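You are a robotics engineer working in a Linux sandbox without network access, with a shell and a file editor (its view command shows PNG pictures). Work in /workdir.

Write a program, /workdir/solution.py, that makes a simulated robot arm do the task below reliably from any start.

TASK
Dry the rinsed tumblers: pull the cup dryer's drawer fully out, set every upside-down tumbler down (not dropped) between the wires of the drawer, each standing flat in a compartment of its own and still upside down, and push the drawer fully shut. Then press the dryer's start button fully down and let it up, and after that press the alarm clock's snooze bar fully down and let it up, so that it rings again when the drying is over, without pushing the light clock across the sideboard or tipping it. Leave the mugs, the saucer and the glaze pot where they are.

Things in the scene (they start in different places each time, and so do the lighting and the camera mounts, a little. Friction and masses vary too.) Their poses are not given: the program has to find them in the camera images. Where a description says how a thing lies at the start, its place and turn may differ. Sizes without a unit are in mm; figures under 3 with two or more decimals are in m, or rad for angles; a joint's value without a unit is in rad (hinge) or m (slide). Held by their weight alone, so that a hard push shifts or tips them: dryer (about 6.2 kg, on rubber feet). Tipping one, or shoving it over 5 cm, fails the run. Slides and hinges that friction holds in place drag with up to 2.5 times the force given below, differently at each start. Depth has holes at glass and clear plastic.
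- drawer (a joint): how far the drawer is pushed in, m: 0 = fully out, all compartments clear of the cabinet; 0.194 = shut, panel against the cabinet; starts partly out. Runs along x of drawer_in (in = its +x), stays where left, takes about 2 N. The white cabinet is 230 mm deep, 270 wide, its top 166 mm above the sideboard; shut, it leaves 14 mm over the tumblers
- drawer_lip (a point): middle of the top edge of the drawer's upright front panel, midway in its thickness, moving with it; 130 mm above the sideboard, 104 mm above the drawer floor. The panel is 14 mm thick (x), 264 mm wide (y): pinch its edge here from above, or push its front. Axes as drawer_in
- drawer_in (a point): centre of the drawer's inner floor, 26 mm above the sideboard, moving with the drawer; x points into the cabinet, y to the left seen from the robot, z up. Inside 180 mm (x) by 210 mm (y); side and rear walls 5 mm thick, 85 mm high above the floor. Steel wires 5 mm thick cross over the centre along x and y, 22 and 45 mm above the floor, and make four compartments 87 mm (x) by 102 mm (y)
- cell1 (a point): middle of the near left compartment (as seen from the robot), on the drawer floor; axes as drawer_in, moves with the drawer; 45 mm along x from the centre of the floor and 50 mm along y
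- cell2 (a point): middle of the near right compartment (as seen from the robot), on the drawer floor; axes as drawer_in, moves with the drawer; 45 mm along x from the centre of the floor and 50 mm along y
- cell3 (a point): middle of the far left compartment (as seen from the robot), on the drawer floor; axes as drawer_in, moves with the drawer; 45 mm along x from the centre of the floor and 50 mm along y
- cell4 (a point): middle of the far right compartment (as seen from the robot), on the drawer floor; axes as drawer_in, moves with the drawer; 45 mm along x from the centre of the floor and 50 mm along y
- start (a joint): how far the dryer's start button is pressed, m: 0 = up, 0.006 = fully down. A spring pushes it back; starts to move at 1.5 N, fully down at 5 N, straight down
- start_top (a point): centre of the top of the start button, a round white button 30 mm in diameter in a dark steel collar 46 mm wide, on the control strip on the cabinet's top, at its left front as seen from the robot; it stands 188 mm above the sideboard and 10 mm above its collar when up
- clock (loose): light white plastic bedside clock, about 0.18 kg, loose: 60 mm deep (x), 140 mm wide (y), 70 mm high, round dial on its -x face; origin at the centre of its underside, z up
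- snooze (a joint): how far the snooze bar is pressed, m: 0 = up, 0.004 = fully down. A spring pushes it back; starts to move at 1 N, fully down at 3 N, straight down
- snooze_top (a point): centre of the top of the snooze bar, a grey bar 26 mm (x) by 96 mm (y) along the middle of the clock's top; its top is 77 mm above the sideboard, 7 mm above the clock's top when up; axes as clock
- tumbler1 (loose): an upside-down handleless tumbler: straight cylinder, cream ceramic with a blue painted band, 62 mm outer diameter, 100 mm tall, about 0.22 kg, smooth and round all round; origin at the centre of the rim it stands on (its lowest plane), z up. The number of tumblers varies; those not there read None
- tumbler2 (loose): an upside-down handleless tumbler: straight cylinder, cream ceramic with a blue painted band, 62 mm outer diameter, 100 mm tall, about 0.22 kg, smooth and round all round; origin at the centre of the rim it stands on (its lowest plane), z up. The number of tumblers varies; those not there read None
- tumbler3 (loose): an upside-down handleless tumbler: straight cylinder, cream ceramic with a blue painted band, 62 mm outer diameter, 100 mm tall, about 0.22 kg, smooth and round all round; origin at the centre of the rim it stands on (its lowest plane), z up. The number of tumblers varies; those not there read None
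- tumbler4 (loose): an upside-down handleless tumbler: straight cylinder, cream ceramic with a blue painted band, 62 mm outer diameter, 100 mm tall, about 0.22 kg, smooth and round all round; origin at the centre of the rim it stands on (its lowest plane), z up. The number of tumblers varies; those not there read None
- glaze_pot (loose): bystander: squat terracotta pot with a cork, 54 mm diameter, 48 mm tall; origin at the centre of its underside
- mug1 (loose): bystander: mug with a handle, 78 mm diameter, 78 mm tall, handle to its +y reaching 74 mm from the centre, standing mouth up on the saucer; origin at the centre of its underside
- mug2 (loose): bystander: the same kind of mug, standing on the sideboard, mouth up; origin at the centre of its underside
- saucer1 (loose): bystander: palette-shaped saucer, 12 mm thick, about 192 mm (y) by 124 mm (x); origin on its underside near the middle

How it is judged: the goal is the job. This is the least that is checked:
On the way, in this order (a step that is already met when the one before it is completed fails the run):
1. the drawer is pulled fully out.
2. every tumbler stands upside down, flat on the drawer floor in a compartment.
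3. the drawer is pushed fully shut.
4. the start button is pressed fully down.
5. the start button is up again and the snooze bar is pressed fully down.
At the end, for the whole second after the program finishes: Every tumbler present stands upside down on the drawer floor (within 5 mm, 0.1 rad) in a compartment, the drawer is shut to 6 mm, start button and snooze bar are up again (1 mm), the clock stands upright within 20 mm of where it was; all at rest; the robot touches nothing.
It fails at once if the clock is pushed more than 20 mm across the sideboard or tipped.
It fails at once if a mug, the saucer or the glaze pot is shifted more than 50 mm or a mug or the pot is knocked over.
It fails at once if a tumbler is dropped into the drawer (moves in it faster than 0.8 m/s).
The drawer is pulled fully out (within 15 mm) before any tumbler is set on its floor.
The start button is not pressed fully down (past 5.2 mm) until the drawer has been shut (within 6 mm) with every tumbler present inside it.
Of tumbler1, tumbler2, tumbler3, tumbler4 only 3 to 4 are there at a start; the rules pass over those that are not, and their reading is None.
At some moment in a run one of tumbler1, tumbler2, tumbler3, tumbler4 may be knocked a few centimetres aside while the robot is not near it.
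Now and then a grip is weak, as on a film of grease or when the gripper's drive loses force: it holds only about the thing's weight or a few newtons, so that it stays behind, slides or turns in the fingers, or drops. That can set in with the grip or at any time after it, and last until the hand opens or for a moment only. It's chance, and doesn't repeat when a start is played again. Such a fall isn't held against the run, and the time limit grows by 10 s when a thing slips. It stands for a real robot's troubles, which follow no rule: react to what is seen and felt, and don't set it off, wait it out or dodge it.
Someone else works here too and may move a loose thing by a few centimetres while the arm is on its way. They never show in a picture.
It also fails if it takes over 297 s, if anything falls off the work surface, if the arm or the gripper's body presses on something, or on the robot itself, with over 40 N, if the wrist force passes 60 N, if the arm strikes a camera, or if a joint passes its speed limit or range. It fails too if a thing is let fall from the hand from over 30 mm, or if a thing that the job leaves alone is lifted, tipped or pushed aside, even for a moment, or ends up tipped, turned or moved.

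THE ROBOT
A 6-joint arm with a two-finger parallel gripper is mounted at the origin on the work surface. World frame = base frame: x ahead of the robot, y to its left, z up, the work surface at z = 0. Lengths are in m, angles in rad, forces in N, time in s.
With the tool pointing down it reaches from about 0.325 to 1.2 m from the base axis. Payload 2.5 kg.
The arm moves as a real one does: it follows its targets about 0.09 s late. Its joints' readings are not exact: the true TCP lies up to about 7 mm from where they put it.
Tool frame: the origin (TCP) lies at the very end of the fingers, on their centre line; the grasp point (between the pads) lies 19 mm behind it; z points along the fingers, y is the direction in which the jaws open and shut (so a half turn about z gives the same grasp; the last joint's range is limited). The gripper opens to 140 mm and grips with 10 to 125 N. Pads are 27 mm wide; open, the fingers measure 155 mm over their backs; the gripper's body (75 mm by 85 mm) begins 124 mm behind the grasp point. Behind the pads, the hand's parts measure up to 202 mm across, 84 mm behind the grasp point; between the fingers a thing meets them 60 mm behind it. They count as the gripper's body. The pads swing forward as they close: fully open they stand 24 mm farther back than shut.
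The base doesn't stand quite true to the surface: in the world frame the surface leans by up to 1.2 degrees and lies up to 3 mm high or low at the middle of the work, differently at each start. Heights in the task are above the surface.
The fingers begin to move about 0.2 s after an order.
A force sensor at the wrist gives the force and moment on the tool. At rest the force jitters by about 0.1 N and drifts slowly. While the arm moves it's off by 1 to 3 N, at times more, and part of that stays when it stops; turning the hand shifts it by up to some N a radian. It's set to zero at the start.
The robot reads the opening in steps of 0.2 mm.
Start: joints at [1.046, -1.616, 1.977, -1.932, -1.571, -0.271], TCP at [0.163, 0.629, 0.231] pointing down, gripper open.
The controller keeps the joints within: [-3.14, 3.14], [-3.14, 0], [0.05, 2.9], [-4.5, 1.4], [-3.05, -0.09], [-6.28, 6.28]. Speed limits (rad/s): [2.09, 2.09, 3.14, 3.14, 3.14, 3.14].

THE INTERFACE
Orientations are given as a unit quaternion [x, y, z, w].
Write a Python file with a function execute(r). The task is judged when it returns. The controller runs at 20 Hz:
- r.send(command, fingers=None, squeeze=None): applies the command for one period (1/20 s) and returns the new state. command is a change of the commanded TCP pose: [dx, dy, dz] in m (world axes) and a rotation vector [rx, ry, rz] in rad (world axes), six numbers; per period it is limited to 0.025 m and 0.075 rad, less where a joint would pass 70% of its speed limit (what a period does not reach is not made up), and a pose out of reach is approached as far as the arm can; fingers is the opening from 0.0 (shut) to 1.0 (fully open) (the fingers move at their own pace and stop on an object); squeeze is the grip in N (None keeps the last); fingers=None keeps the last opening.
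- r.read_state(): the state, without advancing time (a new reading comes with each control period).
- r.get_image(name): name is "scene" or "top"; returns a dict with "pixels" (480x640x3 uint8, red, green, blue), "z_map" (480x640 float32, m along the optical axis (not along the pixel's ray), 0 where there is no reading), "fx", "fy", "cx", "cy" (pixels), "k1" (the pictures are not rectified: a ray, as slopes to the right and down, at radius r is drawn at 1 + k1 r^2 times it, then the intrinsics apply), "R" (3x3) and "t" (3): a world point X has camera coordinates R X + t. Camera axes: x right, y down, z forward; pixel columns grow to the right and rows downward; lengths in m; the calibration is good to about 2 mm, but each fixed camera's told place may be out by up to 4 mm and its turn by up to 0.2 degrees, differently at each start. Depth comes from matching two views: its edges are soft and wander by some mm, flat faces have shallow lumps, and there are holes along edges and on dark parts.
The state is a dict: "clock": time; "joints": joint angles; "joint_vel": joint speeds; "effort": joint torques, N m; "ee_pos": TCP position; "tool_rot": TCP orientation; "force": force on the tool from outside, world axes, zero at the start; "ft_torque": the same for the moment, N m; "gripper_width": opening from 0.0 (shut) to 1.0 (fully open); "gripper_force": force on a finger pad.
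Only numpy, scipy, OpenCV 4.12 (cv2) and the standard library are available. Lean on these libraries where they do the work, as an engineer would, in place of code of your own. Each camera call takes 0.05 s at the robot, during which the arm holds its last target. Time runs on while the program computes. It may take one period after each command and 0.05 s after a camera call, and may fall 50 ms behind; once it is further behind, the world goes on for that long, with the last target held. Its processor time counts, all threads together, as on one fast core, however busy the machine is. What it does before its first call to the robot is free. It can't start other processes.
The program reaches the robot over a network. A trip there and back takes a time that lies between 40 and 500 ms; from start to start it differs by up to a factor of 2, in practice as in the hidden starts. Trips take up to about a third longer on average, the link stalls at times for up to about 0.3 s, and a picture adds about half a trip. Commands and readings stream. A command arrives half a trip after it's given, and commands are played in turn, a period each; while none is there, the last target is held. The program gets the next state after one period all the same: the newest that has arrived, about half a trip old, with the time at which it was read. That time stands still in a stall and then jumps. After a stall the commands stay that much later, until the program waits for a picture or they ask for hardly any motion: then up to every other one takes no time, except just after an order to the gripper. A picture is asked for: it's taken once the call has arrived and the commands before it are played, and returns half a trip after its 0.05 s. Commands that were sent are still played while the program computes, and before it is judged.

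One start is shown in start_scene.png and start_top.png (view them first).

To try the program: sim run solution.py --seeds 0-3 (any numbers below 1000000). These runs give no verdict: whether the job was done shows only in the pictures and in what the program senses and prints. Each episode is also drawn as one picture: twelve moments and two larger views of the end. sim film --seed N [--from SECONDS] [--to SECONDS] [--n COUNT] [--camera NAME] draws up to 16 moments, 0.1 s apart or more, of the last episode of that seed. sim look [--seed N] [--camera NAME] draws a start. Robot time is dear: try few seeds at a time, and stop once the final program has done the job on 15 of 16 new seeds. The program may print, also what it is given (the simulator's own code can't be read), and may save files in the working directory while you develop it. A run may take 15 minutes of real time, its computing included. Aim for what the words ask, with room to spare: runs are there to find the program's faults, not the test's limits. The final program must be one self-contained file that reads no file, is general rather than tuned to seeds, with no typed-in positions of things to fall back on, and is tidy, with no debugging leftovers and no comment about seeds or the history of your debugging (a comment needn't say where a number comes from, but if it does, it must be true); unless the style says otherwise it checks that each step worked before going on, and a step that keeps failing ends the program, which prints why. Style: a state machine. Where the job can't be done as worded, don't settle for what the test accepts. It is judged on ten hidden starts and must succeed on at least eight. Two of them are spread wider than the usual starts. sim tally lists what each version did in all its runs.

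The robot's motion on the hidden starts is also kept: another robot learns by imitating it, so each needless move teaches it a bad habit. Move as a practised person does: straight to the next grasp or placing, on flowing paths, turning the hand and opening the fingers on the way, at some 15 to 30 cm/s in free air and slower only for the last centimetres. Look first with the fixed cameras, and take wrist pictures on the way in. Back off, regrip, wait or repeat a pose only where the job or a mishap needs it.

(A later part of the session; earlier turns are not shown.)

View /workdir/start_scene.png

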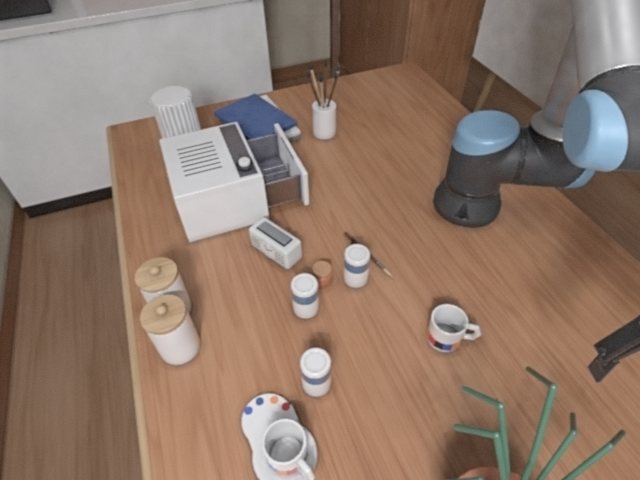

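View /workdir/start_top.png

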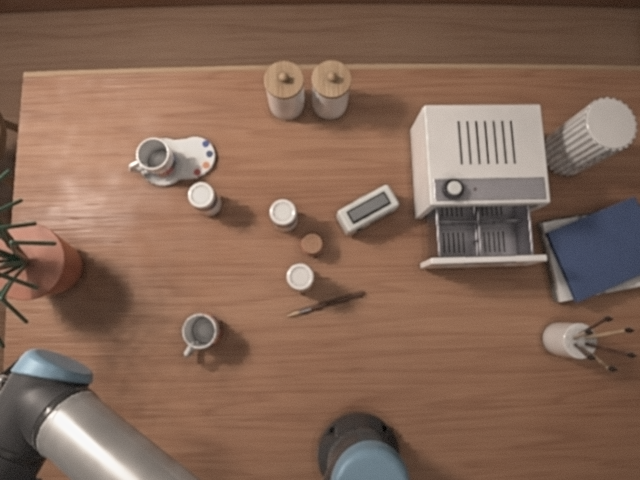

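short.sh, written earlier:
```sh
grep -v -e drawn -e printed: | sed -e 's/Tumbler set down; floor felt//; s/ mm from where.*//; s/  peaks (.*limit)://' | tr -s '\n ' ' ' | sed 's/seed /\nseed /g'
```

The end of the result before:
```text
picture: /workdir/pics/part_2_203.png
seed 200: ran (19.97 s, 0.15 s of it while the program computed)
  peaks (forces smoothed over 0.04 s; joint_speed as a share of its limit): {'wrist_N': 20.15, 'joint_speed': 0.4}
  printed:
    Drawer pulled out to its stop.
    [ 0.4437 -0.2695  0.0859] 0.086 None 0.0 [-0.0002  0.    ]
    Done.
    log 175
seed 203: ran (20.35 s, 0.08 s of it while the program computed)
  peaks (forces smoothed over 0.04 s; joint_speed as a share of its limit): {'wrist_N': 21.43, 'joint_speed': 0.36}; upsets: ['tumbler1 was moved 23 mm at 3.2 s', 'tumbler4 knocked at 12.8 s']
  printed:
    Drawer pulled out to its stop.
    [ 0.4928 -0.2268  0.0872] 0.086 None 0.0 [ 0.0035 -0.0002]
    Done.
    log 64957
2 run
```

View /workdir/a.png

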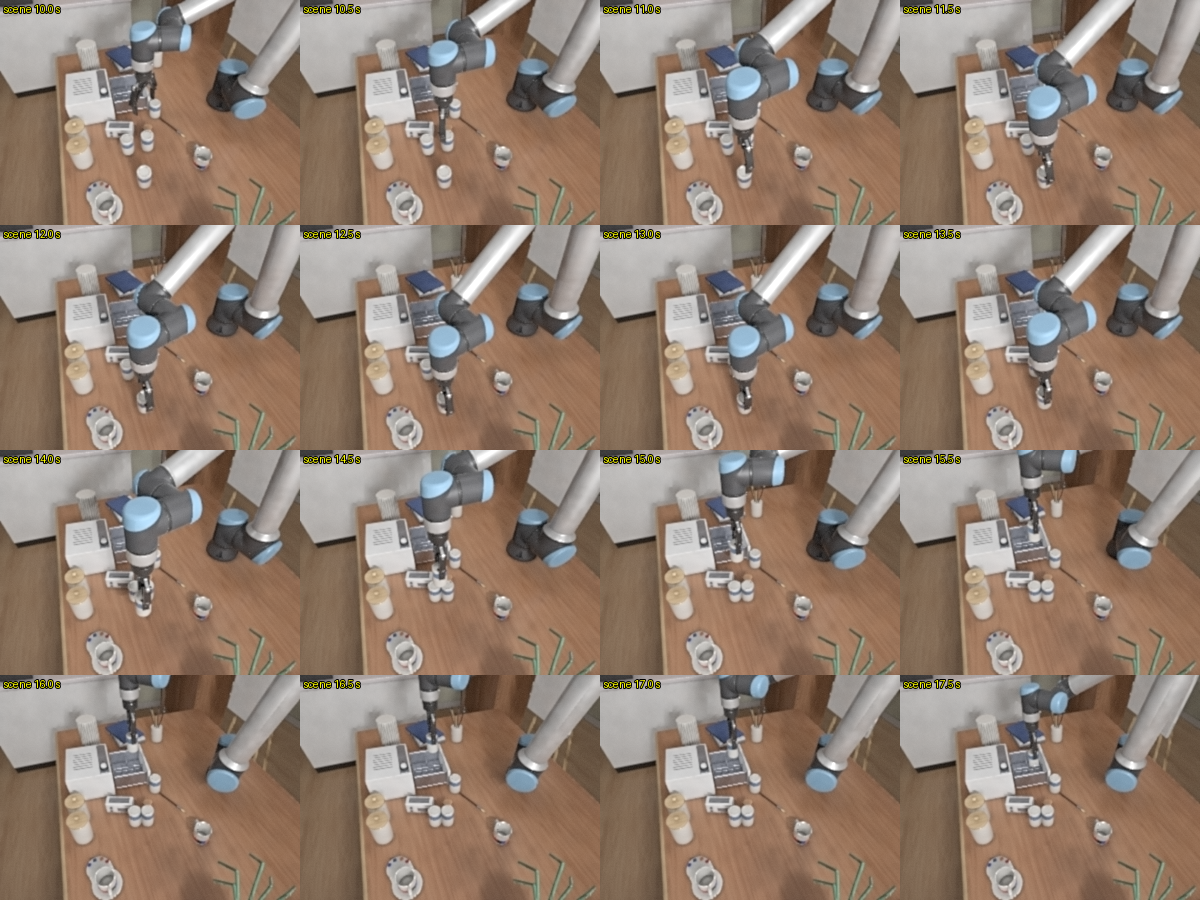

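```bash
cd /workdir; sim run solution.py --seeds 208-215 | tee f2.txt | sh short.sh; echo; sim tally | tail -4
python3 - <<'E'
import re,cv2,numpy as np
F=re.findall(r'/workdir/pics/\S+png',open('f1.txt').read()+open('f2.txt').read())
I=[cv2.resize(cv2.imread(f)[675:,600:],(480,360)) for f in F]
cv2.imwrite('a.png',np.vstack([np.hstack(I[i:i+4]) for i in range(0,16,4)]))
E
```

View /workdir/a.png

```text

seed 208: ran (67.3 s, 0.22 s of it while the program computed) {'wrist_N': 24.05, 'joint_speed': 0.4}; upsets: ['tumbler1 knocked at 27.2 s'] Drawer pulled out to its stop. +1 +0 +0 +0 All 4 tumblers are seen standing in compartments. Drawer shut. Start button pressed to its stop. Snooze bar pressed to its stop and let up. Done. 
seed 209: ran (60.61 s, 0.27 s of it while the program computed) {'wrist_N': 22.32, 'joint_speed': 0.38} Drawer pulled out to its stop. +0 -0 +0 +0 All 4 tumblers are seen standing in compartments. Drawer shut. Start button pressed to its stop. Snooze bar pressed to its stop and let up. Done. 
seed 210: ran (74.17 s, 0.52 s of it while the program computed) {'wrist_N': 23.94, 'joint_speed': 0.38}; upsets: ['tumbler1 was moved 23 mm at 10.1 s', 'tumbler2 knocked at 36.8 s'] Drawer pulled out to its stop. Trying again: a tumbler is not seen under the hand. -0 +0 -0 Trying again: a tumbler slipped from the fingers. Trying again: a tumbler slipped from the fingers. +0 All 4 tumblers are seen standing in compartments. Drawer shut. Start button pressed to its stop. Snooze bar pressed to its stop and let up. Done. 
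seed 211: ran (67.8 s, 0.44 s of it while the program computed) {'wrist_N': 22.37, 'joint_speed': 0.38}; upsets: ['tumbler1 was moved 22 mm at 2.8 s', 'tumbler4 knocked at 24.4 s'] Drawer pulled out to its stop. -0 Trying again: a tumbler slipped from the fingers. +0 -1 +0 All 4 tumblers are seen standing in compartments. Drawer shut. Start button pressed to its stop. Snooze bar pressed to its stop and let up. Done. 
seed 212: ran (65.35 s, 0.17 s of it while the program computed) {'wrist_N': 22.83, 'joint_speed': 0.39} Drawer pulled out to its stop. +3 -2 -1 -1 All 4 tumblers are seen standing in compartments. Drawer shut. Start button pressed to its stop. Snooze bar pressed to its stop and let up. Done. 
seed 213: ran (54.15 s, 0.2 s of it while the program computed) {'wrist_N': 23.58, 'joint_speed': 0.4} Drawer pulled out to its stop. +1 +1 +0 All 3 tumblers are seen standing in compartments. Drawer shut. Start button pressed to its stop. Snooze bar pressed to its stop and let up. Done. 
seed 214: ran (59.02 s, 0.32 s of it while the program computed) {'wrist_N': 22.92, 'joint_speed': 0.39}; upsets: ['tumbler1 was moved 24 mm at 1.8 s', 'tumbler4 knocked at 23.4 s'] Drawer pulled out to its stop. Trying again: a tumbler slipped from the fingers. +1 +1 -0 All 3 tumblers are seen standing in compartments. Drawer shut. Start button pressed to its stop. Snooze bar pressed to its stop and let up. Done. 
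seed 215: ran (57.93 s, 0.24 s of it while the program computed) {'wrist_N': 22.53, 'joint_speed': 0.38}; upsets: ['tumbler1 was moved 25 mm at 11.1 s', 'tumbler1 knocked at 48.1 s'] Drawer pulled out to its stop. +1 +1 +0 All 3 tumblers are seen standing in compartments. Drawer shut. Start button pressed to its stop. Snooze bar pressed to its stop and let up. Done. 8 run 
version 8, dev.py: 1 runs, on seeds 18; peak wrist force 23 N, highest fall 0 mm, largest shift of a thing to be left alone 0 mm
version 9, solution.py: 8 runs, on seeds 100-107; peak wrist force 33 N, highest fall 0 mm, largest shift of a thing to be left alone 0 mm
version 10, solution.py as it stands: 17 runs, on seeds 100,200-215; peak wrist force 33 N, highest fall 0 mm, largest shift of a thing to be left alone 5 mm
version 11, dev.py: 2 runs, on seeds 200,203; peak wrist force 21 N, highest fall 0 mm, largest shift of a thing to be left alone 0 mm
```

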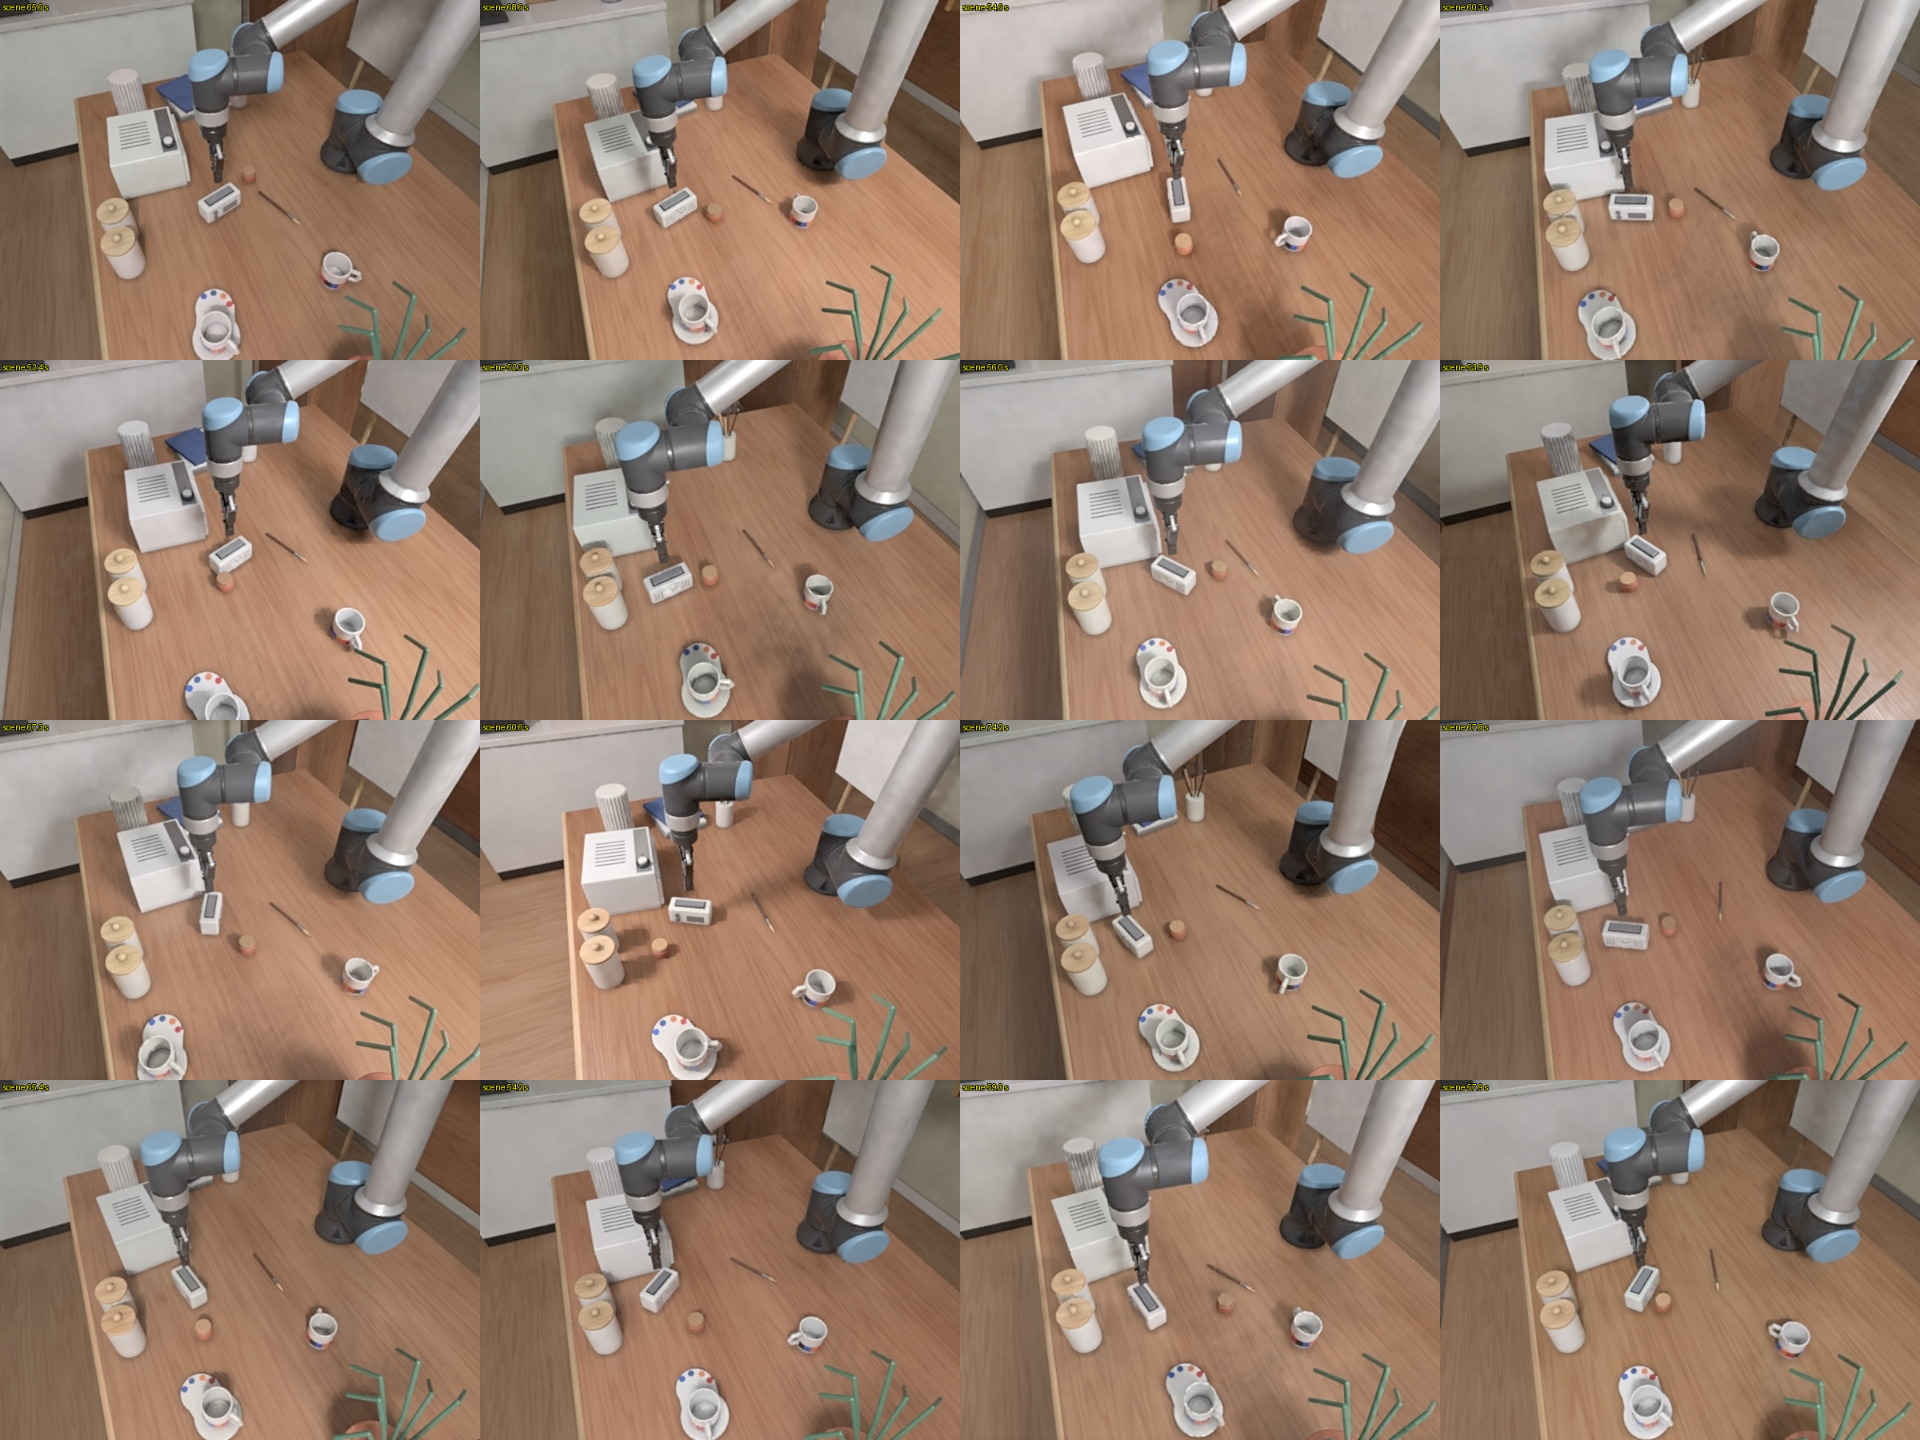

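```bash
cd /workdir; rm -f fl.txt; for s in 100 $(seq 201 202) $(seq 204 215); do sim film --seed $s --n 2 --camera scene >> fl.txt; done
python3 - <<'E'
import re,cv2,numpy as np
F=re.findall(r'/workdir/pics/\S+png',open('fl.txt').read());o=[]
for f in F:
    im=cv2.imread(f);h=im.shape[0];w=h*4//3
    d=np.clip(128+3*(im[:,w:2*w].astype(int)-im[:,:w]),0,255).astype('u1');d=cv2.resize(d[h//3:,w//5:w*4//5],(480,400));cv2.putText(d,f[-7:-4],(5,390),0,1,(0,0,255),2);o.append(d)
print(im.shape);o.append(o[0]*0)
cv2.imwrite('a.png',np.vstack([np.hstack(o[i:i+4]) for i in range(0,16,4)]))
E
```

View /workdir/a.png

```text
(450, 1200, 3)
```

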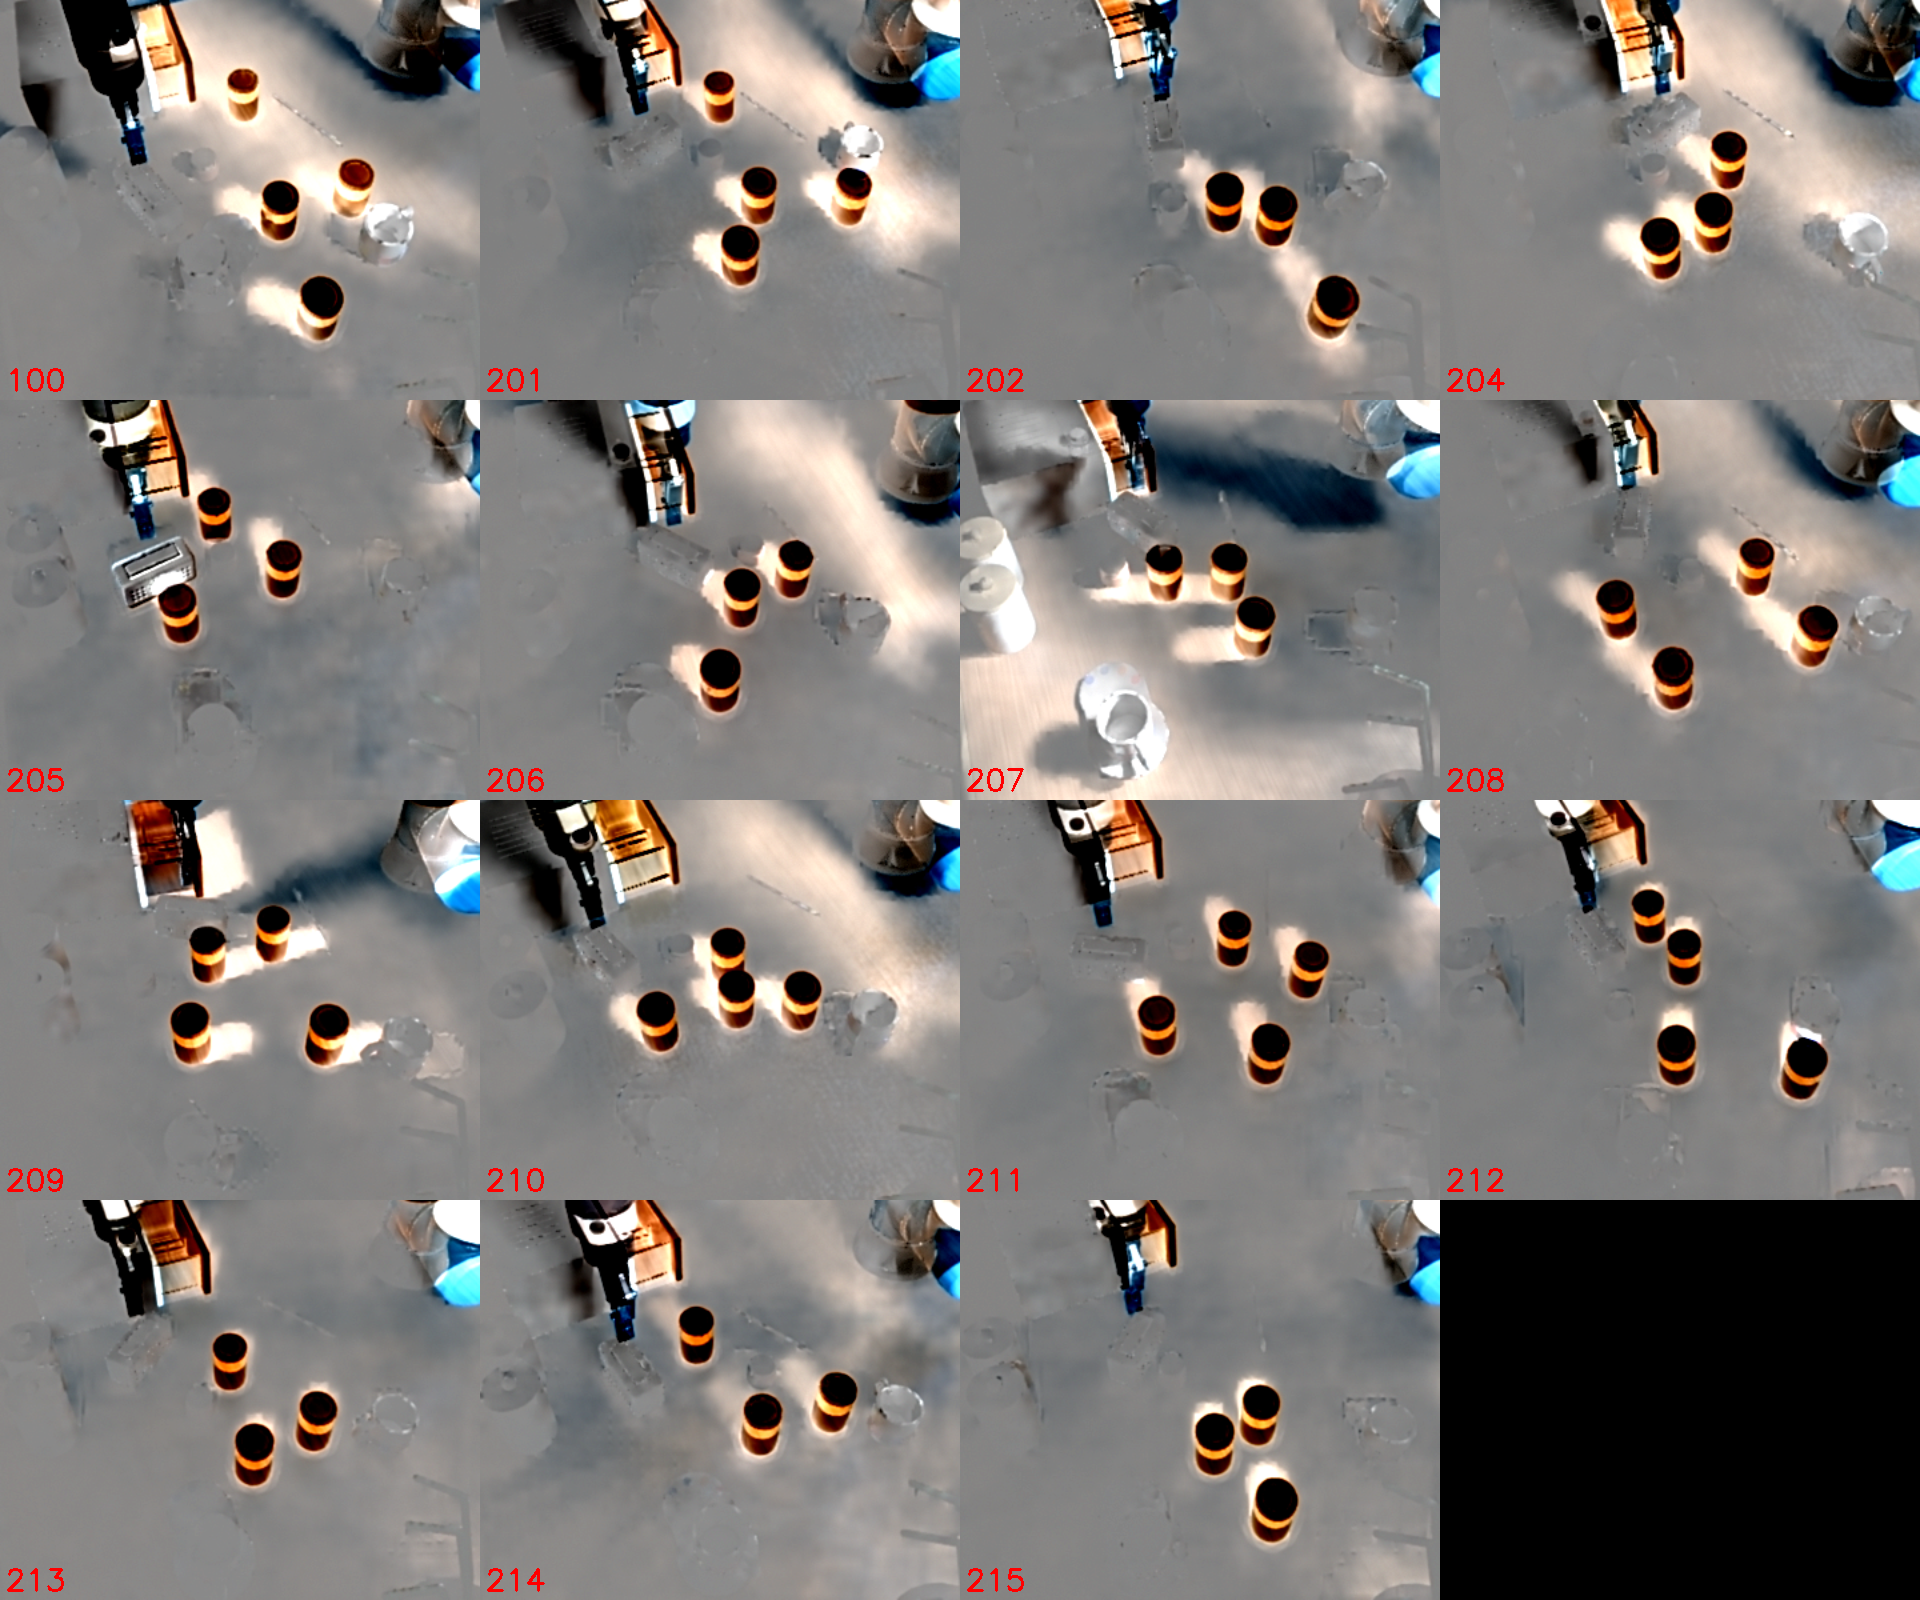

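```bash
cd /workdir; rm -f fl.txt; for r in "0 11.6" "11.6 12.1" "12.1 52"; do set -- $r; sim film --seed 205 --from $1 --to $2 --n 2 --camera scene >> fl.txt; done
python3 - <<'E'
import re,cv2,numpy as np
o=[]
for f in re.findall(r'/workdir/pics/\S+png',open('fl.txt').read()):
    im=cv2.imread(f);o.append(np.vstack([im[:,600:],np.clip(128+3*(im[:,600:].astype(int)-im[:,:600]),0,255).astype('u1')]))
cv2.imwrite('a.png',np.hstack(o))
E
grep -n -i -E 'dbg|seed|pickle|open\(' solution.py; head -18 solution.py; wc -l solution.py
```

View /workdir/a.png

```text
"""Load the cup dryer, start it and press the alarm clock's snooze bar.

Everything is planned in the board frame: x and y as in the world, z the height above the sideboard.
Things are found by their height in the depth maps and then outlined in the colour pictures.
"""
from collections import Counter
from dataclasses import dataclass
from functools import partial

import cv2
import numpy as np
from scipy import ndimage
from scipy.spatial.distance import cdist
from scipy.spatial.transform import Rotation, Slerp

# Sizes of the things, m.
TUMBLER_R, TUMBLER_H = 0.031, 0.100
SEEN_R = TUMBLER_R - 0.002  # soft depth flattens a round wall
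934 solution.py
```

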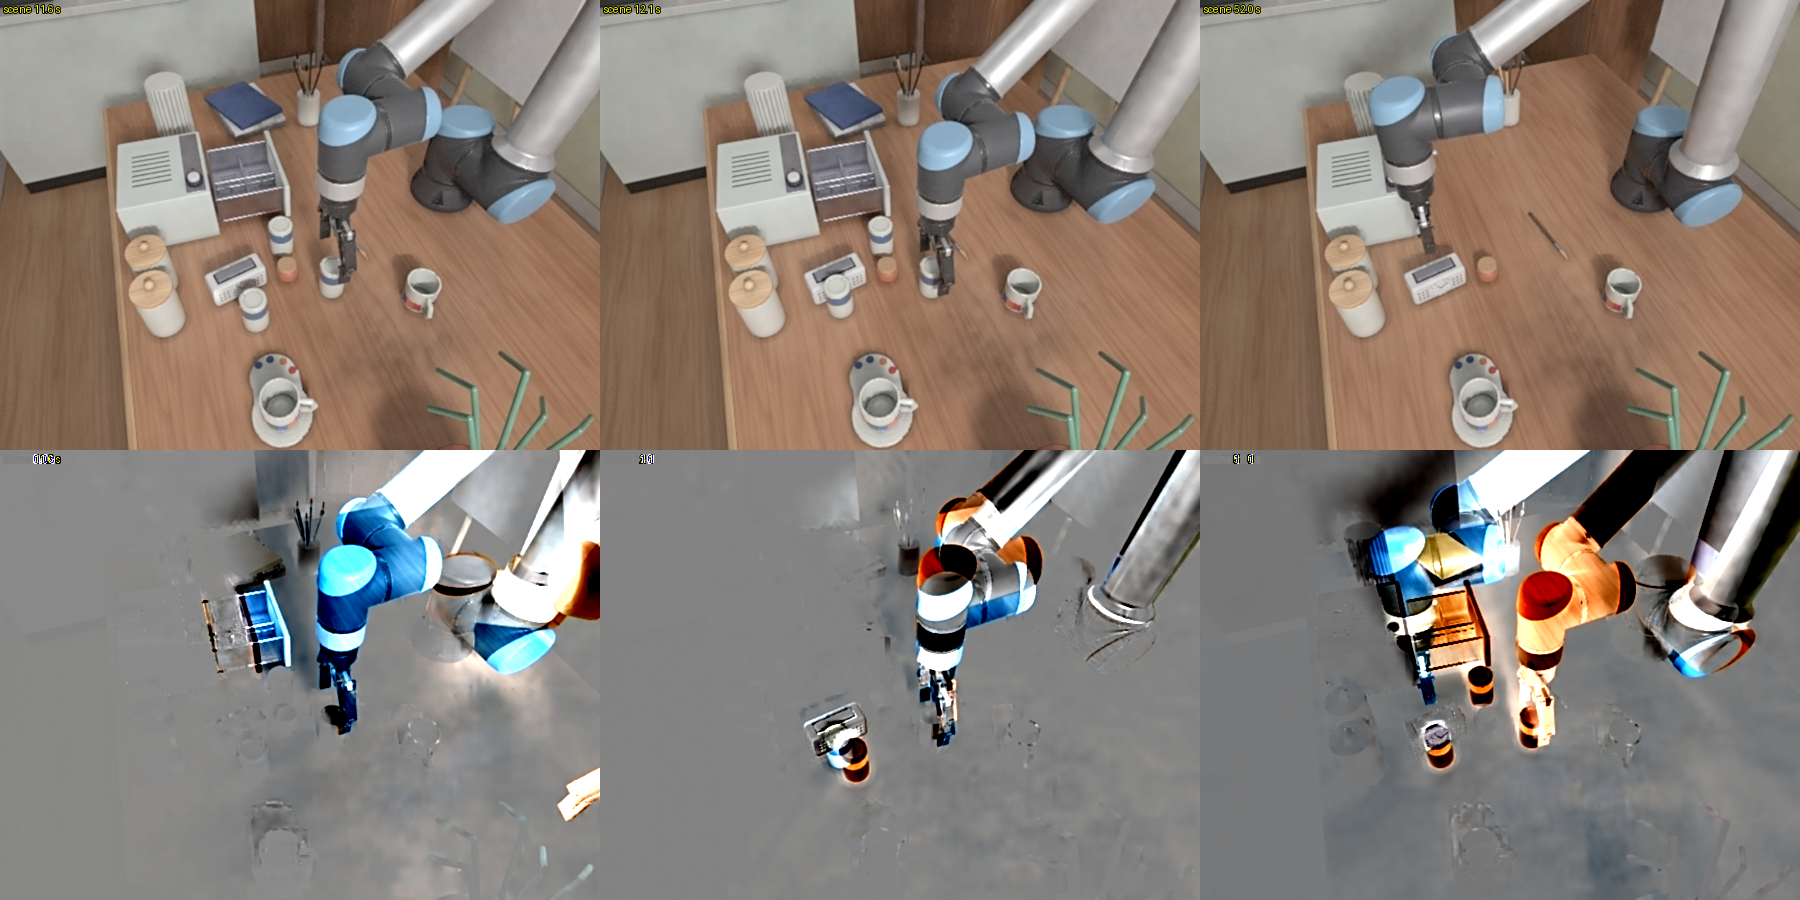

